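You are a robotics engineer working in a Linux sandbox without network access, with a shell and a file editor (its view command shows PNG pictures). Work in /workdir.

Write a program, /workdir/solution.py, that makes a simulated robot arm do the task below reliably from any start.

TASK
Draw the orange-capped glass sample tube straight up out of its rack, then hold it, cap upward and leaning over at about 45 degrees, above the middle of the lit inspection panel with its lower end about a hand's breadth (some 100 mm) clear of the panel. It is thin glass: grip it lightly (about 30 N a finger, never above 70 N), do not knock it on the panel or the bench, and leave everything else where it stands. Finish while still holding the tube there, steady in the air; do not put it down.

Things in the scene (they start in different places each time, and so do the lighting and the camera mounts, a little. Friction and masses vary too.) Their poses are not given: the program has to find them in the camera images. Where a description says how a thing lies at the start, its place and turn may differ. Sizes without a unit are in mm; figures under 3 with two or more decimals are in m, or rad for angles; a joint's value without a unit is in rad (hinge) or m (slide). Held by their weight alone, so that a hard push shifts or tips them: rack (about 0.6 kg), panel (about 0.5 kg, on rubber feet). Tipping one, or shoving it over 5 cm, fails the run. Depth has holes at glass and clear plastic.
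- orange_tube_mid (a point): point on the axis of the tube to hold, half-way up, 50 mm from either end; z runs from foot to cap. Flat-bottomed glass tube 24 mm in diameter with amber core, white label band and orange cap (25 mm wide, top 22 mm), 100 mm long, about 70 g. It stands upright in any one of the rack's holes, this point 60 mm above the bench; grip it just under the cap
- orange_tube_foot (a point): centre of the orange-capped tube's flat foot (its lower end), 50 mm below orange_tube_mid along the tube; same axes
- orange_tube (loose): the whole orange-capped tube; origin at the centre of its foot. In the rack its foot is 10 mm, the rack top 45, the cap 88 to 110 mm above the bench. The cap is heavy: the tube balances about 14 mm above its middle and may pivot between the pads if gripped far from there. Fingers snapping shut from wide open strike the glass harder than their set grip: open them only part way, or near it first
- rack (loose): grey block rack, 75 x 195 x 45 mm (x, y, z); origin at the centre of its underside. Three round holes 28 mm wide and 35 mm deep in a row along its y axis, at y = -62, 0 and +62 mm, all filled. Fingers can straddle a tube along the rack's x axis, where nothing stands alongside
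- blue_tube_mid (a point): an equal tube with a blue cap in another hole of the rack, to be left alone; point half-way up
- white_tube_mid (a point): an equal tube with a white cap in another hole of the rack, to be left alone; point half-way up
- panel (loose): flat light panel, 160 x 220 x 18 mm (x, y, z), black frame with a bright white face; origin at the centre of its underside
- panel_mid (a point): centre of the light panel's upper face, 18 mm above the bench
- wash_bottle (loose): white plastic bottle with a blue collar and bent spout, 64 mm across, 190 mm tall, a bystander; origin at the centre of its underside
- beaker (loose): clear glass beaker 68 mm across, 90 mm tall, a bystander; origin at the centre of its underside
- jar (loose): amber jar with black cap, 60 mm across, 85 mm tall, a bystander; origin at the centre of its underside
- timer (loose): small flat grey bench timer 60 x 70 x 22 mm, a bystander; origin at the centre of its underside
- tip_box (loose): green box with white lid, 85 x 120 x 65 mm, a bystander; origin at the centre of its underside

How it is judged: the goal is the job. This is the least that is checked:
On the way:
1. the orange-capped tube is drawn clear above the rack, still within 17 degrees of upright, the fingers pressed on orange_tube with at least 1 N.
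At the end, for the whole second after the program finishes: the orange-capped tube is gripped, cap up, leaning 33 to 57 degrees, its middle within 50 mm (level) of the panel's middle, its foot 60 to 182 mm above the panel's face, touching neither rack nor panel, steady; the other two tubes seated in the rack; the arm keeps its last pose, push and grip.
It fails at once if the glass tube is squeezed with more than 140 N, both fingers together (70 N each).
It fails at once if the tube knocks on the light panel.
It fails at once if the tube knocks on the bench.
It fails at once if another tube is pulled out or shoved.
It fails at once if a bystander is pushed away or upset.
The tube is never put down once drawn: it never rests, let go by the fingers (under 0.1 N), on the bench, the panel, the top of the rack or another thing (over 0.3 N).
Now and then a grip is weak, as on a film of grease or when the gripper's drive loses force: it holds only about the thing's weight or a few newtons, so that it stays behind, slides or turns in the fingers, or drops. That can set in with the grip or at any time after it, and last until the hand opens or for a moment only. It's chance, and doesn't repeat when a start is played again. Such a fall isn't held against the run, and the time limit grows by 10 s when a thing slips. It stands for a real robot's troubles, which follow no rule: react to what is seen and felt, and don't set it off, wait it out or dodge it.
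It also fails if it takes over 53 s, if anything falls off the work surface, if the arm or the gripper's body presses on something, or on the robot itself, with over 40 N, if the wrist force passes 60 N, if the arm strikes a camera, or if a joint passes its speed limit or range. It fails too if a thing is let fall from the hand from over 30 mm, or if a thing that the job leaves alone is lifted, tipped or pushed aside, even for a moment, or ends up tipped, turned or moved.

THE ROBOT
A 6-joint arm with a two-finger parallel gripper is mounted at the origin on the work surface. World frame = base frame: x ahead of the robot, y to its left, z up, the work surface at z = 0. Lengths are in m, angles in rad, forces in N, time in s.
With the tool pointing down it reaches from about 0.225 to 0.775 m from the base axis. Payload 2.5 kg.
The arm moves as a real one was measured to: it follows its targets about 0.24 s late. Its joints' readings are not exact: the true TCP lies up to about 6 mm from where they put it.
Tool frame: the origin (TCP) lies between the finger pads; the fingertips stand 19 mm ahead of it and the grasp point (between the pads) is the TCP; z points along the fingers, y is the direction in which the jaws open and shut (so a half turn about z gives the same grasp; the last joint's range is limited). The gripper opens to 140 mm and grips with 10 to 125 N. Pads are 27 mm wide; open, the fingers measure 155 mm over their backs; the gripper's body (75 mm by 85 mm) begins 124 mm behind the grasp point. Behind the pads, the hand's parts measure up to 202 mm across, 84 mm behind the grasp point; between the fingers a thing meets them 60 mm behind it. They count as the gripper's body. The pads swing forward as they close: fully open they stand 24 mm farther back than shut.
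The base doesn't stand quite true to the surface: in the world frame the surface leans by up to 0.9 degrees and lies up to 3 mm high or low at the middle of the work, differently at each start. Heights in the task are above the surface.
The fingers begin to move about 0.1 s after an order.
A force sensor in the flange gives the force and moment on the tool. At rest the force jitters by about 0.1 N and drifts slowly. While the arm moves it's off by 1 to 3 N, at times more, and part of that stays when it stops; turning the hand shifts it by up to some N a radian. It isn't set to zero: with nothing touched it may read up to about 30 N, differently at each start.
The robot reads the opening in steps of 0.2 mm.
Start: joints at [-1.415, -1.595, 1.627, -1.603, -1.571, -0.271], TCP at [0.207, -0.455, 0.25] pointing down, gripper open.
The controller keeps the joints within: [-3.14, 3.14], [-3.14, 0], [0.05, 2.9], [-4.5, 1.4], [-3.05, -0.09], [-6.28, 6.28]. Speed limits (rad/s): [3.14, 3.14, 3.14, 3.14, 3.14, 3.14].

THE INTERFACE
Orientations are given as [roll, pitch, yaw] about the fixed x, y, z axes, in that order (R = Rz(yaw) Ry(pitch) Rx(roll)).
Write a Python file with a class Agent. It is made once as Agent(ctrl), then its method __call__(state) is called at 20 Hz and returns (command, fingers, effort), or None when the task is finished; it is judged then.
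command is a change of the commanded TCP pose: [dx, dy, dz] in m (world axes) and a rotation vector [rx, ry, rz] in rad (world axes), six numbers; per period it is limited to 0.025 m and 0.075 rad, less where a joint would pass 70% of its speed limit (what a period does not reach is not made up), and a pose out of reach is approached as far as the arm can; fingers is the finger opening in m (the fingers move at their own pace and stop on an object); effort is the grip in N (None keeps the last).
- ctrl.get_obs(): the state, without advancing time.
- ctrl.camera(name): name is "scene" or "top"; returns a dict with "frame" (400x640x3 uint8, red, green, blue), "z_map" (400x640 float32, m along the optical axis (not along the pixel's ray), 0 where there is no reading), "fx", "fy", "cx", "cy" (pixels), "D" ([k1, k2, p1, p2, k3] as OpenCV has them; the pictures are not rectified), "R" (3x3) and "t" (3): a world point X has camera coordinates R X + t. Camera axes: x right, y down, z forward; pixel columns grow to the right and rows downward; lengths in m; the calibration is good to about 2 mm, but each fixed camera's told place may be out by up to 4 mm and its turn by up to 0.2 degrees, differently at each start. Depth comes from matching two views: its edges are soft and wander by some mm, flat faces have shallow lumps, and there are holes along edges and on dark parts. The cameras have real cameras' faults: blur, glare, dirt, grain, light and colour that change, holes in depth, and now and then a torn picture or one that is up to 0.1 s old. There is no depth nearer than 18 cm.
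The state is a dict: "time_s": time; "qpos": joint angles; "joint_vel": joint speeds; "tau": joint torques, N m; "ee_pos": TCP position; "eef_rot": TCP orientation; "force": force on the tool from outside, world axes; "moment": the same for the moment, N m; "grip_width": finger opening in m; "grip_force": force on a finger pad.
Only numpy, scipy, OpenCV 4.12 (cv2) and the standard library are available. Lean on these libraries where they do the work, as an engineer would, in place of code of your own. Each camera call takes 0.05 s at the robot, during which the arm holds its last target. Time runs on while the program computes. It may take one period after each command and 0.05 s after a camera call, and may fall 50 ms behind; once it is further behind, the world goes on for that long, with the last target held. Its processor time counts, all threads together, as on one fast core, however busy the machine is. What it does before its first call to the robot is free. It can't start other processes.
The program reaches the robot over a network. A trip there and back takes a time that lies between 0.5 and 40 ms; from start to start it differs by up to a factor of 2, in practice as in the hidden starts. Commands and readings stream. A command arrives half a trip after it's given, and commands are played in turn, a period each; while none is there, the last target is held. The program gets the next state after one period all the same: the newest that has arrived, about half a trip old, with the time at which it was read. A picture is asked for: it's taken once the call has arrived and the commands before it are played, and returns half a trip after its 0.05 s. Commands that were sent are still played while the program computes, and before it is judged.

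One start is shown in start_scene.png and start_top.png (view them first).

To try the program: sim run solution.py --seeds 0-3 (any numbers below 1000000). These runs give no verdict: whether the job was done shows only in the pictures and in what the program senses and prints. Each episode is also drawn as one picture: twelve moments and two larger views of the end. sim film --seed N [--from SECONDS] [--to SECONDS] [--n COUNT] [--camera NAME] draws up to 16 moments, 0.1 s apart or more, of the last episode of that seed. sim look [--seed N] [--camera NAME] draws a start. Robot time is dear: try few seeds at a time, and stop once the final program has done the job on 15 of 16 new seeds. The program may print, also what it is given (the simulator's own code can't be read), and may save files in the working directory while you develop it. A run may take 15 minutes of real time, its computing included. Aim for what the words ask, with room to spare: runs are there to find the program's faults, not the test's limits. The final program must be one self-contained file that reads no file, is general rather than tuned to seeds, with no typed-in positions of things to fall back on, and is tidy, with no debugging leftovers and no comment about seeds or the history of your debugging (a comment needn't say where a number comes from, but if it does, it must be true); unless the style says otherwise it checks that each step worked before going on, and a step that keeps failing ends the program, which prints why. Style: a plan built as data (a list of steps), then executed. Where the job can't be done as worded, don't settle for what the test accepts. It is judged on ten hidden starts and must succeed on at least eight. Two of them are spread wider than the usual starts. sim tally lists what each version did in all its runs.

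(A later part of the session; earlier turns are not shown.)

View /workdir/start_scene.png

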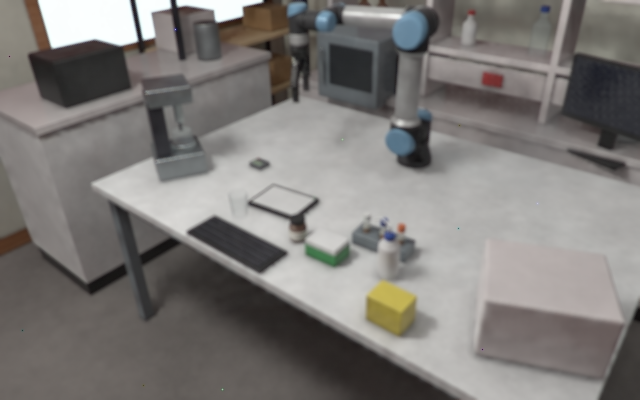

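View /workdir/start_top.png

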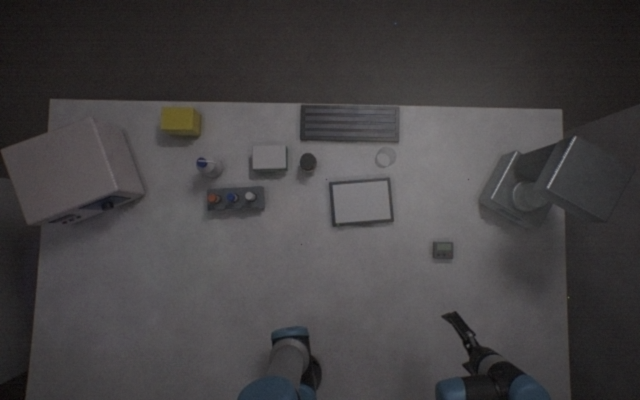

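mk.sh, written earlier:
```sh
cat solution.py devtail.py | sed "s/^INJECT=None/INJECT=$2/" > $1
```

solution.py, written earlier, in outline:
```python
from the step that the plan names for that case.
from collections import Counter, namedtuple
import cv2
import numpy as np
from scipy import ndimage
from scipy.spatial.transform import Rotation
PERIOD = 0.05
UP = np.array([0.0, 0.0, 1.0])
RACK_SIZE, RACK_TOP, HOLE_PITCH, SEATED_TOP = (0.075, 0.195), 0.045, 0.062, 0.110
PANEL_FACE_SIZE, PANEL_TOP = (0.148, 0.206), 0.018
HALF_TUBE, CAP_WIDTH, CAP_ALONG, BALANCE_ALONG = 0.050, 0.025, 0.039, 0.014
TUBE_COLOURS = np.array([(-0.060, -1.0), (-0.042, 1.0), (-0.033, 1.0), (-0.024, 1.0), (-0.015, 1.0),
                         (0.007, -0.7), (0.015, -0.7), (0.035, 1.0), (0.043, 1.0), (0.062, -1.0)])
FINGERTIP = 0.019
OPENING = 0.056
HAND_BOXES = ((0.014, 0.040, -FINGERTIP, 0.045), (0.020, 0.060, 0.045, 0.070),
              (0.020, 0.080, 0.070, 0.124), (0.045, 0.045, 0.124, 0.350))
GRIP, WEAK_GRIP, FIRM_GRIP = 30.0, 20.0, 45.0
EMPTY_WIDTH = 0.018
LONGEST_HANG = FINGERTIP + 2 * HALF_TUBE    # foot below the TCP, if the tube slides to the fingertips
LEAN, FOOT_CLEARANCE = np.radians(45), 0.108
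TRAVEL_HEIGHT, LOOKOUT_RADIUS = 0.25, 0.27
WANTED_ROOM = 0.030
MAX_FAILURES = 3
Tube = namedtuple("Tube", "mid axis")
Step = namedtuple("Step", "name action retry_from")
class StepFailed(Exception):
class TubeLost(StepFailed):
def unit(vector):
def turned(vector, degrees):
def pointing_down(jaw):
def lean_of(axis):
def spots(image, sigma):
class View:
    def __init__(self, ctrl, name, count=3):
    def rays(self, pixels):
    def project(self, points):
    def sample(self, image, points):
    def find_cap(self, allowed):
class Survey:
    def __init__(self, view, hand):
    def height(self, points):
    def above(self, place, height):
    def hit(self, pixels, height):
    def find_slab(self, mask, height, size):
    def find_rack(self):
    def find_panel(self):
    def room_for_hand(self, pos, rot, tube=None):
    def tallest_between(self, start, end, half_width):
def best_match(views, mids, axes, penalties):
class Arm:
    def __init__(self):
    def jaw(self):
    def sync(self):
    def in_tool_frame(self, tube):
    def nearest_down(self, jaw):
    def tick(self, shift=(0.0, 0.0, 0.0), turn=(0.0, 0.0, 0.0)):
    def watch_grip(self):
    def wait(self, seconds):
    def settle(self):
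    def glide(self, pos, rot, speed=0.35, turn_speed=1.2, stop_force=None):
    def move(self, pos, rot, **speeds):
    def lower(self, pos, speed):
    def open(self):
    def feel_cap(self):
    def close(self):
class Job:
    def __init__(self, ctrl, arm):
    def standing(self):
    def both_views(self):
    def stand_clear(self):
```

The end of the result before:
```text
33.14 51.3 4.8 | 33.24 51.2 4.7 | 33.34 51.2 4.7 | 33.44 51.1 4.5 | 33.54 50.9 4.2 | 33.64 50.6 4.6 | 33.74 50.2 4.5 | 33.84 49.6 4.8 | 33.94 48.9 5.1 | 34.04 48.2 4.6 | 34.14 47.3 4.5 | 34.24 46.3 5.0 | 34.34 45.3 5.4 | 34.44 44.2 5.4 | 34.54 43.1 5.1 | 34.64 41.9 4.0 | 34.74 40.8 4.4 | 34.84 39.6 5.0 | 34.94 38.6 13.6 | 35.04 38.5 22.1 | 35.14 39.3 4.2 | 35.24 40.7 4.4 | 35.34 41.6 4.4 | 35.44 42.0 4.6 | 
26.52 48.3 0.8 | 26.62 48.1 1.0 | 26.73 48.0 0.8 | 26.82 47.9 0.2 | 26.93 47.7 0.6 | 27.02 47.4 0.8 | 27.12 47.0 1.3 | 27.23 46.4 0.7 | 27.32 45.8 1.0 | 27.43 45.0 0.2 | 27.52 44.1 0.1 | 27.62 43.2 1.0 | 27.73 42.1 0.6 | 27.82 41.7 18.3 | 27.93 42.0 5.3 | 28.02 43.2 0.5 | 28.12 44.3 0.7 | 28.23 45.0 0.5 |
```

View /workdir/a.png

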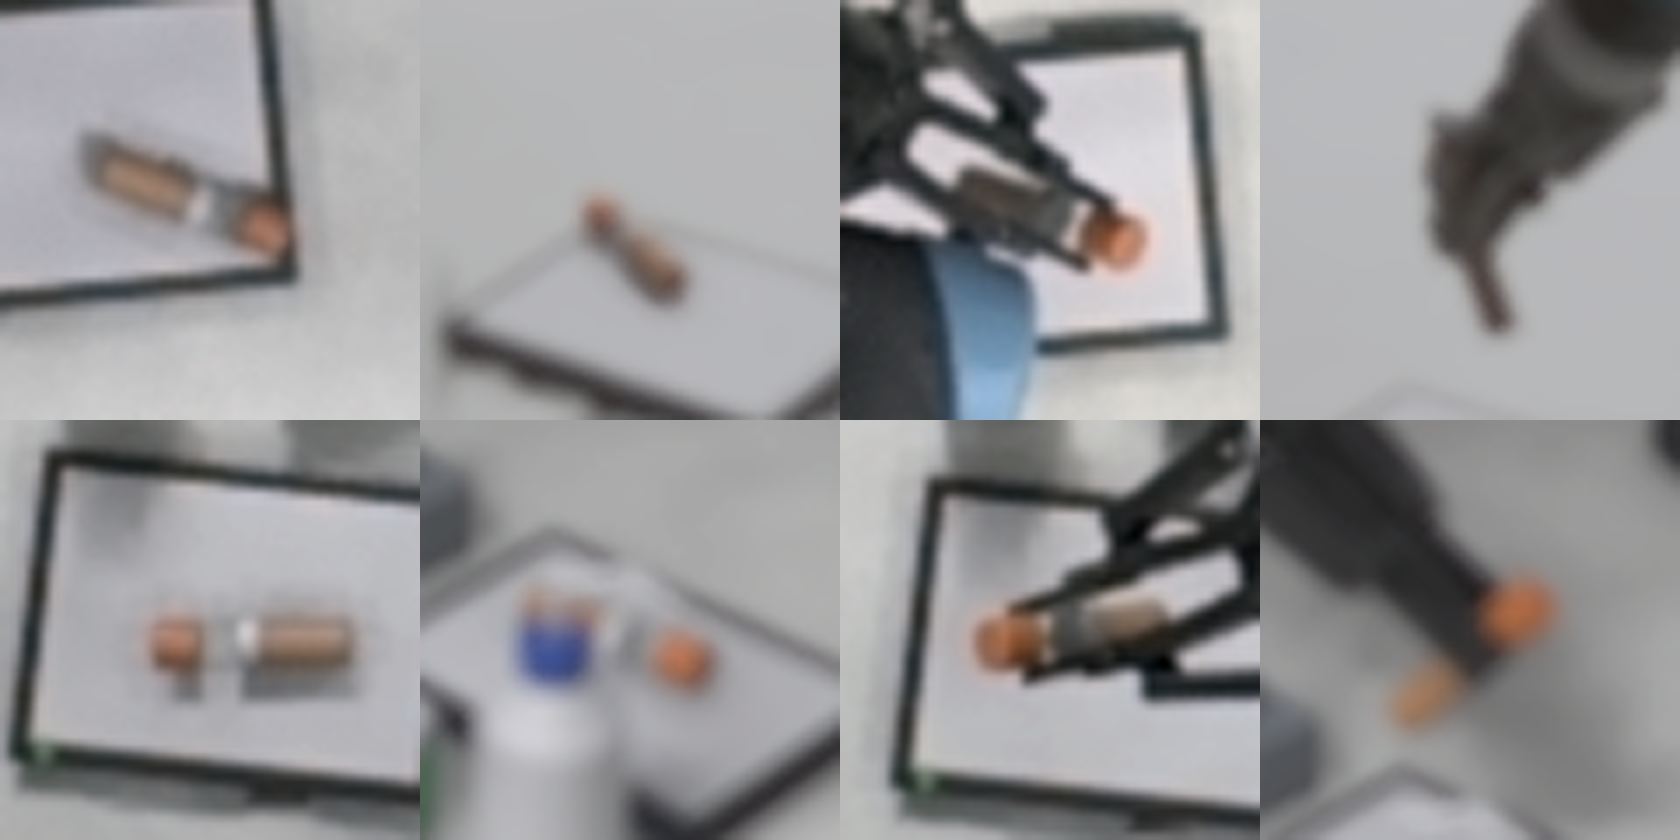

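```bash
cd /workdir; rm logs/*; sh mk.sh dev.py None; sh mk.sh i1.py "('draw straight up',0.0,1.0,0.028)"; sh mk.sh i2.py "('carry to the panel',0.45,0.4,0.030)"; sim run dev.py --seeds 10-17 | grep -v drawn; sim run i1.py --seeds 18; sim run i2.py --seeds 19
```

```text
seed 10: ran (24.67 s)
  peaks (forces smoothed over 0.04 s; joint_speed as a share of its limit): {'wrist_N': 1.44, 'joint_speed': 0.48}
  printed:
     id -0.192_7791
     tube [0.59  0.084 0.057] [0. 0. 1.] panel [ 0.603 -0.192  0.013]
     room [np.float64(0.032), np.float64(0.018)] yaw off 0
     offset mm [1.5 2.6 0. ] scene [-3.6  0.6  4.1]
      match 0.49 [ 0.601 -0.198  0.15 ] [0.21 0.67 0.71]
      match 0.56 [ 0.599 -0.2    0.148] [0.12 0.7  0.7 ]
    Holding the tube at 45 degrees, 9 mm from the panel's middle, its foot 100 mm above the face, with 29 N a finger.
     held: force 29.1..29.2 width 23.9..23.9
      stand 0.0, find 0.0, find 0.3, choose 0.8, straddle 0.8, centre 6.9, grip 13.0, draw 14.5, carry 17.1, lean 19.9, check 22.1
     in hand [-1. -0. 29.] [-0.1 -0.  -1. ]
seed 11: ran (27.45 s, 0.05 s of it while the program computed)
  peaks (forces smoothed over 0.04 s; joint_speed as a share of its limit): {'wrist_N': 1.46, 'joint_speed': 0.54}
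  printed:
     id -0.268_7791
     tube [0.424 0.391 0.055] [0. 0. 1.] panel [ 0.527 -0.268  0.017]
     room [np.float64(0.021), np.float64(0.012)] yaw off 0
     offset mm [4.8 4.9 0. ] scene [ 1.2 -1.9 -0.6]
      match 0.45 [ 0.523 -0.275  0.152] [0.32 0.63 0.71]
      match 0.50 [ 0.519 -0.273  0.152] [0.32 0.63 0.71]
    Holding the tube at 45 degrees, 9 mm from the panel's middle, its foot 99 mm above the face, with 29 N a finger.
     held: force 29.1..29.2 width 23.7..23.7
      stand 0.0, find 0.0, find 0.4, choose 0.8, straddle 0.8, centre 7.9, grip 13.9, draw 15.3, carry 18.0, lean 22.7, check 24.9
     in hand [-4. -0. 29.] [ 0.  0. -1.]
seed 12: ran (24.05 s, 0.05 s of it while the program computed)
  peaks (forces smoothed over 0.04 s; joint_speed as a share of its limit): {'wrist_N': 1.47, 'joint_speed': 0.57}
  printed:
     id 0.208_7789
     tube [ 0.516 -0.233  0.061] [0. 0. 1.] panel [0.449 0.208 0.016]
     room [np.float64(0.032), np.float64(0.023)] yaw off 0
     offset mm [ 0.8 -2.9  0. ] scene [ 1.1 -2.2  1.4]
      match 0.68 [0.456 0.212 0.159] [ 0.3  -0.64  0.71]
      match 0.67 [0.456 0.212 0.159] [ 0.3  -0.64  0.71]
    Holding the tube at 45 degrees, 8 mm from the panel's middle, its foot 108 mm above the face, with 29 N a finger.
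     held: force 29.1..29.3 width 23.7..23.7
      stand 0.0, find 0.0, find 0.4, choose 0.8, straddle 0.9, centre 5.8, grip 11.8, draw 13.3, carry 16.0, lean 19.4, check 21.5
     in hand [-8.  0. 17.] [ 0. -0. -1.]
seed 13: ran (26.55 s, 0.07 s of it while the program computed)
  peaks (forces smoothed over 0.04 s; joint_speed as a share of its limit): {'wrist_N': 1.46, 'joint_speed': 0.5}
  printed:
     id 0.374_7791
     tube [ 0.582 -0.11   0.059] [0. 0. 1.] panel [0.528 0.374 0.019]
     room [np.float64(0.034), np.float64(0.018)] yaw off 0
     offset mm [-0.5  0.6  0. ] scene [-3.7  1.5  3.3]
    13.8 s: 'grip' failed: the grip is only 5.3 N
      match 1.13 [0.536 0.377 0.165] [ 0.41 -0.58  0.71]
      match 1.11 [0.536 0.377 0.165] [ 0.41 -0.58  0.71]
    Holding the tube at 45 degrees, 9 mm from the panel's middle, its foot 111 mm above the face, with 29 N a finger.
     held: force 29.1..29.2 width 23.7..23.7
      stand 0.0, find 0.0, find 0.4, choose 0.8, straddle 0.9, centre 6.3, grip 12.4, grip 13.8, draw 15.5, carry 18.2, lean 21.8, check 24.0
     in hand [-8.  0. 13.] [-0. -0. -1.]
seed 14: ran (23.92 s)
  peaks (forces smoothed over 0.04 s; joint_speed as a share of its limit): {'wrist_N': 1.45, 'joint_speed': 0.41}
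  printed:
     id 0.135_7882
     tube [ 0.632 -0.062  0.06 ] [0. 0. 1.] panel [0.435 0.135 0.015]
     room [np.float64(0.037), np.float64(0.021)] yaw off 0
     offset mm [ 3.9 -2.8  0. ] scene [ 3.9 -1.9 -2.8]
      match 1.62 [0.443 0.134 0.161] [ 0.21 -0.68  0.71]
      match 1.58 [0.443 0.134 0.161] [ 0.21 -0.68  0.71]
    Holding the tube at 45 degrees, 8 mm from the panel's middle, its foot 111 mm above the face, with 29 N a finger.
     held: force 29.1..29.3 width 23.7..23.7
      stand 0.0, find 0.0, find 0.3, choose 0.8, straddle 0.8, centre 6.5, grip 12.3, draw 13.8, carry 16.4, lean 19.2, check 21.4
     in hand [-8.  0. 13.] [ 0. -0. -1.]
seed 15: ran (27.33 s, 0.12 s of it while the program computed)
  peaks (forces smoothed over 0.04 s; joint_speed as a share of its limit): {'wrist_N': 2.29, 'joint_speed': 0.47}
  printed:
     id -0.171_7890
     tube [0.599 0.237 0.065] [0. 0. 1.] panel [ 0.591 -0.171  0.018]
     room [np.float64(0.023), np.float64(0.013)] yaw off 0
     offset mm [-3.4 -1.3  0. ] scene [ 2.1  2.  -4.3]
    15.2 s: 'grip' failed: the grip is only 16.5 N
      match 1.07 [ 0.588 -0.182  0.15 ] [0.2  0.68 0.71]
      match 1.06 [ 0.588 -0.182  0.15 ] [0.2  0.68 0.71]
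    Holding the tube at 45 degrees, 12 mm from the panel's middle, its foot 97 mm above the face, with 29 N a finger.
     held: force 29.2..29.2 width 23.6..23.7
      stand 0.0, find 0.0, find 0.5, choose 0.9, straddle 0.9, centre 7.6, grip 13.7, grip 15.2, draw 16.9, carry 19.5, lean 22.6, check 24.8
     in hand [ 0.  0. 33.] [-0. -0. -1.]
seed 16: ran (25.62 s, 0.06 s of it while the program computed)
  peaks (forces smoothed over 0.04 s; joint_speed as a share of its limit): {'wrist_N': 1.49, 'joint_speed': 0.34}
  printed:
     id 0.268_7894
     tube [ 0.417 -0.225  0.057] [0. 0. 1.] panel [0.53  0.268 0.011]
     room [np.float64(0.031), np.float64(0.015)] yaw off 0
     offset mm [5.1 4.5 0. ] scene [-4.   3.3  1.8]
      match 0.40 [0.533 0.27  0.155] [ 0.32 -0.63  0.71]
      match 0.46 [0.542 0.271 0.158] [ 0.32 -0.63  0.71]
    22.2 s: 'check the hold' failed: the tube is sliding
      match 0.51 [0.521 0.267 0.152] [ 0.32 -0.63  0.71]
      match 0.54 [0.521 0.267 0.152] [ 0.32 -0.63  0.71]
    Holding the tube at 45 degrees, 8 mm from the panel's middle, its foot 105 mm above the face, with 44 N a finger.
     held: force 29.1..43.8 width 23.6..23.9
      grip lean over 22.35 s 43.7 N 23.6 mm
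      stand 0.0, find 0.0, find 0.4, choose 0.8, straddle 0.8, centre 5.4, grip 11.0, draw 12.4, carry 15.1, lean 18.9, check 21.0, lean 22.2, check 23.1
     in hand [-4.  0. 17.] [ 0. -0. -1.]
seed 17: ran (28.2 s)
  peaks (forces smoothed over 0.04 s; joint_speed as a share of its limit): {'wrist_N': 1.43, 'joint_speed': 0.47}
  printed:
     id -0.143_7898
     tube [0.565 0.125 0.058] [0. 0. 1.] panel [ 0.49  -0.143  0.012]
     room [np.float64(0.031), np.float64(0.021)] yaw off 0
     offset mm [ 6.2 15.2  0. ] scene [ 4.5 -9.2  2.4]
      match 0.58 [ 0.477 -0.139  0.156] [0.77 0.34 0.54]
      match 0.58 [ 0.477 -0.139  0.156] [0.77 0.34 0.54]
    22.2 s: 'check the hold' failed: the tube leans 57 degrees
      match 0.47 [ 0.49  -0.159  0.136] [0.05 0.61 0.79]
      match 0.48 [ 0.49  -0.159  0.136] [0.05 0.61 0.79]
    24.6 s: 'check the hold' failed: the tube leans 38 degrees
      match 0.51 [ 0.483 -0.153  0.143] [0.15 0.67 0.72]
      match 0.51 [ 0.483 -0.153  0.143] [0.15 0.67 0.72]
    Holding the tube at 44 degrees, 11 mm from the panel's middle, its foot 95 mm above the face, with 27 N a finger.
     held: force 27.1..27.2 width 21.2..21.3
      stand 0.0, find 0.0, find 0.3, choose 0.7, straddle 0.8, centre 7.0, grip 12.1, draw 13.5, carry 16.2, lean 18.8, check 21.0, lean 22.2, check 23.4, lean 24.6, check 25.6
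     in hand [-18.  -0.  57.] [ 0.1  0.  -1. ]
8 run
seed 18: ran (44.18 s, 0.2 s of it while the program computed)
  peaks (forces smoothed over 0.04 s; joint_speed as a share of its limit): {'wrist_N': 1.88, 'joint_speed': 0.5}
  printed:
     id 0.209_8026
     tube [ 0.449 -0.321  0.048] [0. 0. 1.] panel [0.572 0.209 0.01 ]
     room [np.float64(0.027), np.float64(0.013)] yaw off 0
    8.9 s: 'centre by touch' failed: the cap is not felt where it was seen
     tube [ 0.449 -0.321  0.048] [0. 0. 1.] panel [0.572 0.209 0.01 ]
     room [np.float64(0.025), np.float64(0.016)] yaw off 0
    20.1 s: 'centre by touch' failed: the cap is not felt where it was seen
     tube [ 0.449 -0.321  0.048] [0. 0. 1.] panel [0.572 0.209 0.01 ]
     room [np.float64(0.025), np.float64(0.015)] yaw off 0
    31.5 s: 'centre by touch' failed: the cap is not felt where it was seen
     tube [ 0.449 -0.321  0.048] [0. 0. 1.] panel [0.572 0.209 0.01 ]
     room [np.float64(0.026), np.float64(0.014)] yaw off 0
    42.9 s: 'centre by touch' failed: the cap is not felt where it was seen
    Giving up: 'centre by touch' keeps failing.
      stand 0.0, find 0.0, find 0.4, choose 0.8, straddle 0.9, centre 5.9, stand 8.9, find 12.0, find 12.4, choose 12.9, straddle 12.9, centre 17.3, stand 20.1, find 23.3, find 23.7, choose 24.1, straddle 24.2, centre 28.6, stand 31.5, find 34.7, find 35.1, choose 35.5, straddle 35.6, centre 40.0
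seed 18 drawn, picture: /workdir/pics/film_25_18.png
1 run
seed 19: ran (38.13 s)
  peaks (forces smoothed over 0.04 s; joint_speed as a share of its limit): {'wrist_N': 27.86, 'joint_speed': 0.53}
  printed:
     id 0.326_8162
     tube [ 0.429 -0.23   0.054] [0. 0. 1.] panel [0.429 0.326 0.017]
     room [np.float64(0.032), np.float64(0.019)] yaw off 0
     offset mm [-2.  -3.4  0. ] scene [-4.1 -2.1  8.9]
     inject 16.4833
    17.1 s: 'carry to the panel' failed: the tube slipped out of the fingers
      match 2.40 [ 0.428 -0.095  0.006] [-0.26  0.97  0.  ]
     tube [ 0.428 -0.095  0.006] [-0.26  0.97  0.  ] panel [0.429 0.326 0.017]
     room [np.float64(0.083), np.float64(0.065)] yaw off -31
     offset mm [-2.  -3.4  0. ] scene [-4.1 -2.1  8.9]
      match 1.48 [0.434 0.32  0.157] [-0.43  0.56  0.71]
      match 1.47 [0.434 0.32  0.157] [-0.43  0.56  0.71]
    Holding the tube at 45 degrees, 8 mm from the panel's middle, its foot 105 mm above the face, with 31 N a finger.
     held: force 0.0..31.4 width 22.0..29.9
      grip carry to the panel 16.63 s 0.0 N 29.2 mm
      grip draw straight up 27.82 s 31.3 N 22.0 mm
      stand 0.0, find 0.0, find 0.3, choose 0.7, straddle 0.8, centre 5.9, grip 11.9, draw 13.3, carry 16.0, stand 17.1, find 19.9, find 20.3, choose 20.7, straddle 20.7, centre 24.5, grip 26.4, draw 27.8, carry 30.4, lean 33.4, check 35.6
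     in hand [22.  0. 11.] [-1. -0. -0.]
seed 19 drawn, picture: /workdir/pics/film_26_19.png
1 run
```

```bash
cd /workdir; cat > t8.py <<'E'
import pickle,glob,sys,numpy as np
from solution import *
np.set_printoptions(precision=3,suppress=True,linewidth=200)
for f,t1 in(('logs/r-0.143_7898.pkl',14),('logs/r0.209_8026.pkl',9)):
    log,_=pickle.load(open(f,'rb'));print(f);M0=None
    for l in log:
        if l['tag'] in('centre by touch','grip','straddle the tube') and 4.5<l['time_s']<t1:
            if M0 is None:M0=l['moment']
            if l['grip_force']>0 or round(l['time_s']*20)%6==0: print(l['tag'][:6],round(l['time_s'],2),round(l['fingers']*1e3,1),round(l['grip_width']*1e3,1),round(l['grip_force'],3),Rotation.from_euler('xyz',l['eef_rot']).inv().apply(l['moment']-M0),l['ee_pos'])
E
python3 t8.py; sim film --seed 17 --from 7 --to 17 --n 8
```

View /workdir/pics/film_25_18.png

```text
logs/r-0.143_7898.pkl
stradd 4.53 56.0 56.1 0.0 [0. 0. 0.] [0.566 0.125 0.158]
stradd 4.78 56.0 56.1 0.0 [-0.011 -0.013 -0.012] [0.565 0.125 0.142]
stradd 4.83 56.0 56.1 0.0 [-0.036 -0.006  0.001] [0.565 0.125 0.141]
stradd 5.08 56.0 56.1 0.0 [ 0.01  -0.002 -0.007] [0.565 0.125 0.14 ]
stradd 5.12 56.0 56.1 0.0 [ 0.013 -0.005 -0.012] [0.565 0.125 0.14 ]
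stradd 5.38 56.0 56.1 0.0 [ 0.014 -0.016 -0.022] [0.565 0.125 0.139]
stradd 5.42 56.0 56.1 0.0 [-0.005 -0.007 -0.007] [0.565 0.125 0.138]
stradd 5.67 56.0 56.1 0.0 [-0.028 -0.007 -0.004] [0.565 0.125 0.13 ]
stradd 5.72 56.0 56.1 0.0 [-0.03  -0.003  0.009] [0.565 0.125 0.128]
stradd 5.97 56.0 56.1 0.0 [-0.064 -0.02   0.003] [0.565 0.125 0.113]
stradd 6.03 56.0 56.1 0.0 [-0.034  0.     0.008] [0.565 0.125 0.11 ]
stradd 6.28 56.0 56.1 0.0 [-0.041 -0.019 -0.002] [0.565 0.125 0.094]
stradd 6.33 56.0 56.1 0.0 [-0.006 -0.009 -0.007] [0.565 0.125 0.091]
stradd 6.58 56.0 56.1 0.0 [-0.004  0.005  0.01 ] [0.565 0.125 0.08 ]
stradd 6.62 56.0 56.1 0.0 [-0.029 -0.018 -0.007] [0.565 0.125 0.078]
stradd 6.88 56.0 56.1 0.0 [-0.007 -0.01  -0.015] [0.565 0.125 0.075]
stradd 6.92 56.0 56.1 0.0 [ 0.002 -0.007 -0.007] [0.565 0.125 0.075]
centre 7.17 52.0 55.0 0.0 [ 0.002 -0.005 -0.005] [0.565 0.125 0.074]
centre 7.22 51.0 54.0 0.0 [ 0.006 -0.007 -0.014] [0.565 0.125 0.074]
centre 7.47 46.0 49.0 0.0 [ 0.004 -0.002 -0.009] [0.565 0.125 0.074]
centre 7.53 45.0 48.0 0.0 [ 0.002  0.004 -0.009] [0.565 0.125 0.074]
centre 7.78 40.0 43.0 0.0 [ 0.007 -0.004 -0.004] [0.565 0.125 0.074]
centre 7.83 39.0 42.1 0.0 [-0.004 -0.003 -0.01 ] [0.565 0.125 0.074]
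centre 8.07 35.0 37.0 0.023 [ 0.018 -0.006 -0.004] [0.565 0.125 0.074]
centre 8.12 35.0 36.1 0.0 [-0.01  -0.013 -0.011] [0.565 0.125 0.074]
centre 8.18 35.0 35.1 0.045 [-0.001 -0.004 -0.003] [0.565 0.125 0.074]
centre 8.22 56.0 34.9 0.033 [ 0.003 -0.003 -0.011] [0.565 0.125 0.074]
centre 8.28 56.0 34.9 0.047 [ 0.013 -0.013 -0.01 ] [0.565 0.125 0.074]
centre 8.32 56.0 34.9 0.049 [ 0.015 -0.004 -0.   ] [0.565 0.125 0.074]
centre 8.38 56.0 42.8 0.0 [-0.014 -0.006 -0.007] [0.565 0.125 0.074]
centre 8.43 56.0 54.4 0.0 [-0.017 -0.012 -0.009] [0.565 0.125 0.074]
centre 8.68 56.0 56.1 0.0 [ 0.014 -0.006 -0.011] [0.565 0.125 0.074]
centre 8.72 56.0 56.1 0.0 [0.038 0.005 0.004] [0.565 0.126 0.074]
centre 8.97 56.0 56.1 0.0 [-0.003 -0.009 -0.033] [0.564 0.127 0.074]
centre 9.03 56.0 56.1 0.0 [ 0.009 -0.037 -0.074] [0.564 0.127 0.074]
centre 9.28 56.0 56.1 0.0 [ 0.053 -0.022 -0.133] [0.562 0.128 0.074]
centre 9.32 56.0 56.1 0.0 [ 0.057 -0.017 -0.139] [0.562 0.129 0.074]
centre 9.57 56.0 56.1 0.0 [ 0.09  -0.025 -0.183] [0.561 0.13  0.074]
centre 9.62 56.0 56.1 0.0 [ 0.124 -0.015 -0.193] [0.561 0.13  0.074]
centre 9.88 56.0 56.1 0.0 [ 0.11  -0.035 -0.213] [0.561 0.13  0.074]
centre 9.93 56.0 56.1 0.0 [ 0.126 -0.036 -0.214] [0.561 0.13  0.074]
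centre 10.18 53.0 56.1 0.0 [ 0.106 -0.037 -0.201] [0.561 0.13  0.074]
centre 10.22 52.0 55.0 0.0 [ 0.108 -0.024 -0.204] [0.561 0.13  0.074]
centre 10.47 47.0 50.1 0.0 [ 0.103 -0.023 -0.206] [0.561 0.13  0.074]
centre 10.53 46.0 49.0 0.0 [ 0.1   -0.034 -0.202] [0.561 0.13  0.074]
centre 10.68 43.0 46.1 0.0 [ 0.108 -0.029 -0.201] [0.561 0.13  0.074]
centre 10.78 42.0 44.0 0.05 [ 0.142 -0.028 -0.21 ] [0.561 0.13  0.074]
centre 10.82 42.0 43.0 0.0 [ 0.115 -0.028 -0.201] [0.561 0.13  0.074]
centre 10.88 42.0 42.1 0.366 [ 0.359 -0.036 -0.223] [0.561 0.13  0.074]
centre 10.93 56.0 42.0 0.343 [ 0.354 -0.043 -0.217] [0.561 0.13  0.074]
centre 10.97 56.0 42.0 0.346 [ 0.352 -0.045 -0.221] [0.561 0.13  0.074]
centre 11.03 56.0 42.0 0.345 [ 0.354 -0.041 -0.22 ] [0.561 0.13  0.074]
centre 11.07 56.0 49.9 0.0 [ 0.108 -0.027 -0.208] [0.561 0.13  0.074]
centre 11.12 56.0 55.7 0.0 [ 0.11  -0.027 -0.204] [0.561 0.13  0.074]
centre 11.38 56.0 56.1 0.0 [ 0.105 -0.006 -0.217] [0.561 0.13  0.074]
centre 11.43 56.0 56.1 0.0 [ 0.098 -0.027 -0.226] [0.562 0.131 0.074]
centre 11.68 56.0 56.1 0.0 [ 0.15  -0.045 -0.214] [0.568 0.137 0.075]
centre 11.72 56.0 56.1 0.0 [ 0.095 -0.067 -0.21 ] [0.569 0.138 0.075]
centre 11.97 56.0 56.1 0.0 [ 0.086 -0.033 -0.196] [0.571 0.14  0.075]
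centre 12.03 56.0 56.1 0.0 [ 0.095 -0.034 -0.2  ] [0.571 0.14  0.075]
grip 12.28 41.0 50.2 0.0 [ 0.074 -0.026 -0.207] [0.571 0.141 0.075]
grip 12.32 38.0 47.1 0.0 [ 0.074 -0.035 -0.202] [0.571 0.141 0.075]
grip 12.57 29.0 32.2 0.0 [ 0.09  -0.025 -0.195] [0.571 0.141 0.075]
grip 12.62 28.0 31.1 0.0 [ 0.085 -0.026 -0.196] [0.571 0.141 0.075]
grip 12.88 23.0 26.0 0.0 [ 0.087 -0.024 -0.2  ] [0.571 0.141 0.075]
grip 12.93 22.0 25.1 0.003 [ 0.086 -0.023 -0.2  ] [0.571 0.141 0.075]
grip 12.97 21.0 24.1 0.065 [ 0.08  -0.026 -0.198] [0.571 0.141 0.075]
grip 13.03 20.0 23.0 0.965 [ 0.1   -0.044 -0.2  ] [0.571 0.141 0.075]
grip 13.07 19.0 22.4 7.053 [ 0.177 -0.019 -0.211] [0.571 0.141 0.075]
grip 13.12 18.0 21.7 17.429 [ 0.124  0.001 -0.211] [0.572 0.141 0.075]
grip 13.18 0.0 21.3 27.08 [ 0.056  0.036 -0.204] [0.572 0.141 0.075]
grip 13.22 0.0 21.3 27.085 [ 0.078  0.03  -0.212] [0.572 0.141 0.075]
grip 13.28 0.0 21.3 27.087 [ 0.088  0.022 -0.215] [0.572 0.141 0.075]
grip 13.32 0.0 21.3 27.087 [ 0.074  0.024 -0.213] [0.572 0.141 0.075]
grip 13.38 0.0 21.3 27.087 [ 0.079  0.023 -0.207] [0.572 0.141 0.075]
grip 13.43 0.0 21.3 27.088 [ 0.08   0.026 -0.213] [0.572 0.141 0.075]
grip 13.47 0.0 21.3 27.088 [ 0.088  0.025 -0.21 ] [0.572 0.141 0.075]
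logs/r0.209_8026.pkl
stradd 4.78 56.0 56.1 0.0 [ 0.004 -0.008  0.012] [ 0.449 -0.321  0.113]
stradd 5.08 56.0 56.1 0.0 [ 0.009 -0.001  0.037] [ 0.449 -0.321  0.094]
stradd 5.38 56.0 56.1 0.0 [-0.009  0.004 -0.023] [ 0.449 -0.321  0.076]
stradd 5.68 56.0 56.1 0.0 [-0.    -0.002 -0.02 ] [ 0.449 -0.321  0.067]
centre 5.98 54.0 56.1 0.0 [-0.006  0.005 -0.014] [ 0.449 -0.321  0.065]
centre 6.28 48.0 51.1 0.001 [-0.007  0.006 -0.003] [ 0.449 -0.321  0.065]
centre 6.33 48.0 50.1 0.159 [0.102 0.005 0.004] [ 0.449 -0.321  0.065]
centre 6.38 48.0 49.0 0.312 [0.216 0.004 0.013] [ 0.449 -0.321  0.065]
centre 6.43 48.0 48.0 0.507 [ 0.353 -0.003  0.011] [ 0.449 -0.321  0.065]
centre 6.48 56.0 48.0 0.529 [ 0.366 -0.002  0.011] [ 0.449 -0.321  0.065]
centre 6.53 56.0 48.0 0.521 [ 0.37  -0.     0.002] [ 0.449 -0.321  0.065]
centre 6.58 56.0 48.0 0.522 [ 0.367 -0.007  0.013] [ 0.449 -0.321  0.065]
centre 6.88 56.0 56.1 0.0 [-0.007 -0.002 -0.008] [ 0.449 -0.321  0.065]
centre 7.18 56.0 56.1 0.0 [-0.001 -0.009  0.038] [ 0.45  -0.324  0.065]
centre 7.48 56.0 56.1 0.0 [-0.016  0.01  -0.001] [ 0.453 -0.328  0.065]
centre 7.78 56.0 56.1 0.0 [-0.003 -0.015 -0.002] [ 0.455 -0.331  0.065]
centre 8.08 56.0 56.1 0.0 [-0.007 -0.021 -0.012] [ 0.455 -0.331  0.065]
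centre 8.38 53.0 56.1 0.0 [-0.004 -0.022 -0.027] [ 0.456 -0.331  0.065]
centre 8.58 50.0 52.1 0.039 [ 0.022 -0.026 -0.028] [ 0.456 -0.331  0.065]
centre 8.63 50.0 51.1 0.201 [ 0.135 -0.026 -0.034] [ 0.456 -0.332  0.065]
centre 8.68 50.0 50.1 0.467 [ 0.305 -0.028 -0.038] [ 0.456 -0.332  0.065]
centre 8.73 56.0 50.1 0.471 [ 0.293 -0.014 -0.028] [ 0.456 -0.332  0.065]
centre 8.78 56.0 50.1 0.459 [ 0.297 -0.013 -0.03 ] [ 0.456 -0.332  0.065]
centre 8.83 56.0 50.1 0.457 [ 0.298 -0.01  -0.027] [ 0.456 -0.332  0.065]
picture: /workdir/pics/part_0_17.png
```

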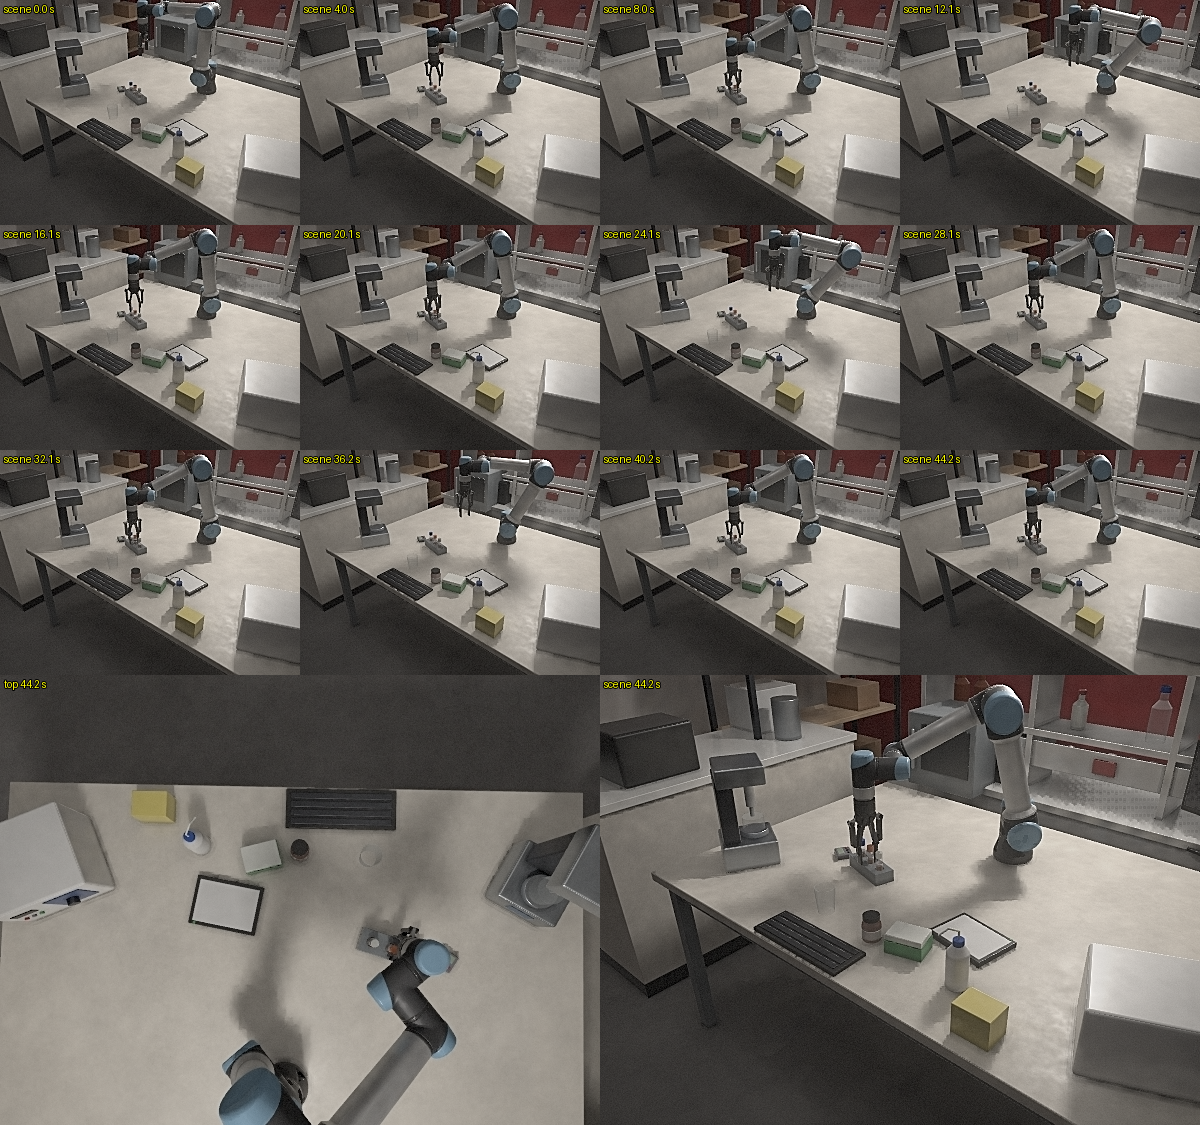

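```bash
cd /workdir; cat > t9.py <<'E'
import pickle,glob,sys,numpy as np
from solution import *
np.set_printoptions(precision=4,suppress=True,linewidth=200)
class C:
    def __init__(s,L): s.L=iter(L)
    def camera(s,n): return next(s.L)
log,sh=pickle.load(open('logs/r0.209_8026.pkl','rb'));r=[]
for n in('top','scene'):
    v=View(C([dict(s[3],z_map=s[3]['z_map'].astype('f4')) for s in sh if s[2]==n][-3:]),n)
    p=np.array([.449,-.321,.048+.046]);c=v.project(p);u,w=c.round().astype(int)
    im=cv2.resize(np.clip(v.rgb[...,::-1]*170,0,255).astype('u1')[w-40:w+40,u-40:u+40],None,fx=7,fy=7,interpolation=cv2.INTER_CUBIC)
    cv2.circle(im,tuple(((c-[u-40,w-40]+.5)*7).astype(int)),3,(0,255,0),-1);r.append(im)
    if n=='top': s=Survey(v,np.array([.2,-.2,.25]));print(s.plane,s.find_rack())
cv2.imwrite('a.png',np.hstack(r))
for i,l in enumerate(log):
    if l['tag']=='centre by touch' and (l['grip_force']>0 or log[min(i+1,len(log)-1)]['grip_force']>0) and l['time_s']<21: R=Rotation.from_euler('xyz',l['eef_rot']);print(round(l['time_s'],2),round(l['grip_width']*1e3,1),round(l['grip_force'],3),l['force'].round(1),l['moment'].round(2),l['ee_pos'],R.apply([0,1,0]))
E
python3 t9.py; sim film --seed 18 --from 5.5 --to 9 --n 4; sim film --seed 18 --from 5.5 --to 9 --n 4 --camera top
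```

View /workdir/a.png

```text
[ 0.0126  0.0045 -0.016 ] (array([ 0.4528, -0.3196,  0.0332]), array([0.2675, 0.9636, 0.    ]))
6.23 52.1 0.0 [ 1.1 -2.5  0.5] [-0.01 -0.03 -0.08] [ 0.4486 -0.3208  0.065 ] [-0.5439  0.8392 -0.    ]
6.28 51.1 0.001 [ 1.1 -2.5  0.3] [-0.01 -0.02 -0.07] [ 0.4486 -0.3208  0.065 ] [-0.5439  0.8392  0.    ]
6.33 50.1 0.159 [ 1.2 -2.6  0.7] [-0.1  -0.08 -0.08] [ 0.4486 -0.3208  0.065 ] [-0.5439  0.8392 -0.0002]
6.38 49.0 0.312 [ 1.8 -3.3  1.4] [-0.2  -0.15 -0.09] [ 0.4487 -0.3209  0.0651] [-0.5439  0.8392 -0.0004]
6.43 48.0 0.507 [ 1.6 -3.5  1.6] [-0.31 -0.23 -0.09] [ 0.4487 -0.321   0.0651] [-0.5438  0.8392 -0.0007]
6.48 48.0 0.529 [ 1.8 -3.6  1.8] [-0.32 -0.23 -0.09] [ 0.4487 -0.321   0.0652] [-0.5438  0.8392 -0.0007]
6.53 48.0 0.521 [ 1.6 -3.7  2. ] [-0.32 -0.23 -0.08] [ 0.4487 -0.321   0.0652] [-0.5438  0.8392 -0.0007]
6.58 48.0 0.522 [ 1.5 -3.4  1.7] [-0.32 -0.24 -0.09] [ 0.4487 -0.321   0.0652] [-0.5438  0.8392 -0.0007]
8.53 53.0 0.0 [-1.  -2.   0.6] [ 0.01 -0.04 -0.05] [ 0.4555 -0.3315  0.065 ] [-0.956   0.2933 -0.0001]
8.58 52.1 0.039 [-1.2 -2.2  1.1] [ 0.   -0.06 -0.05] [ 0.4555 -0.3315  0.065 ] [-0.956   0.2933 -0.0001]
8.63 51.1 0.201 [-0.8 -2.   1.2] [-0.03 -0.17 -0.04] [ 0.4556 -0.3315  0.065 ] [-0.956   0.2932 -0.0003]
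8.68 50.1 0.467 [-0.9 -2.   1.6] [-0.08 -0.33 -0.04] [ 0.4557 -0.3316  0.0651] [-0.956   0.2932 -0.0006]
8.73 50.1 0.471 [-0.2 -2.1  1.2] [-0.09 -0.32 -0.05] [ 0.4557 -0.3316  0.0651] [-0.956   0.2932 -0.0006]
8.78 50.1 0.459 [-0.4 -2.2  1.4] [-0.09 -0.32 -0.05] [ 0.4557 -0.3316  0.0651] [-0.956   0.2932 -0.0006]
8.83 50.1 0.457 [-0.2 -2.   1.6] [-0.09 -0.32 -0.05] [ 0.4557 -0.3316  0.0651] [-0.956   0.2932 -0.0006]
17.56 53.0 0.0 [ 2.3 -2.1  1.3] [-0.02 -0.06 -0.05] [ 0.4487 -0.3211  0.0649] [-0.5444  0.8388  0.    ]
17.61 52.1 0.08 [ 1.8 -2.   1.4] [-0.07 -0.09 -0.05] [ 0.4487 -0.3211  0.0648] [-0.5444  0.8388 -0.    ]
17.66 51.1 0.221 [ 2.7 -3.1  1.9] [-0.16 -0.14 -0.06] [ 0.4487 -0.3212  0.0649] [-0.5444  0.8388 -0.0003]
17.71 50.1 0.419 [ 2.9 -3.   2.1] [-0.27 -0.2  -0.07] [ 0.4488 -0.3212  0.065 ] [-0.5444  0.8388 -0.0006]
17.76 50.1 0.445 [ 3.  -3.6  1.9] [-0.28 -0.22 -0.07] [ 0.4488 -0.3212  0.065 ] [-0.5444  0.8388 -0.0006]
17.81 50.1 0.444 [ 2.7 -3.2  2. ] [-0.27 -0.22 -0.06] [ 0.4488 -0.3212  0.065 ] [-0.5444  0.8388 -0.0006]
17.86 50.1 0.447 [ 2.8 -3.1  2.1] [-0.28 -0.22 -0.06] [ 0.4488 -0.3213  0.065 ] [-0.5444  0.8388 -0.0006]
19.76 54.0 0.0 [-0.8 -3.7  0.3] [ 0.   -0.03 -0.1 ] [ 0.4562 -0.3327  0.0648] [-0.9562  0.2927 -0.0001]
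19.81 53.0 0.132 [-0.7 -3.5  1.1] [-0.02 -0.11 -0.09] [ 0.4562 -0.3327  0.0648] [-0.9562  0.2927 -0.0001]
19.86 52.1 0.299 [-0.4 -3.4  1.4] [-0.05 -0.24 -0.09] [ 0.4563 -0.3327  0.0649] [-0.9562  0.2926 -0.0004]
19.91 51.1 0.592 [ 0.1 -3.4  2.1] [-0.08 -0.41 -0.09] [ 0.4564 -0.3328  0.065 ] [-0.9562  0.2926 -0.0007]
19.96 51.1 0.569 [ 0.1 -3.6  2.2] [-0.11 -0.39 -0.09] [ 0.4564 -0.3328  0.065 ] [-0.9562  0.2926 -0.0007]
20.01 51.1 0.554 [ 0.3 -3.3  2.1] [-0.11 -0.41 -0.08] [ 0.4564 -0.3328  0.065 ] [-0.9562  0.2926 -0.0007]
20.06 51.1 0.553 [ 0.  -3.7  2.1] [-0.11 -0.4  -0.09] [ 0.4564 -0.3328  0.065 ] [-0.9562  0.2926 -0.0007]
picture: /workdir/pics/part_1_18.png
picture: /workdir/pics/part_2_18.png
```

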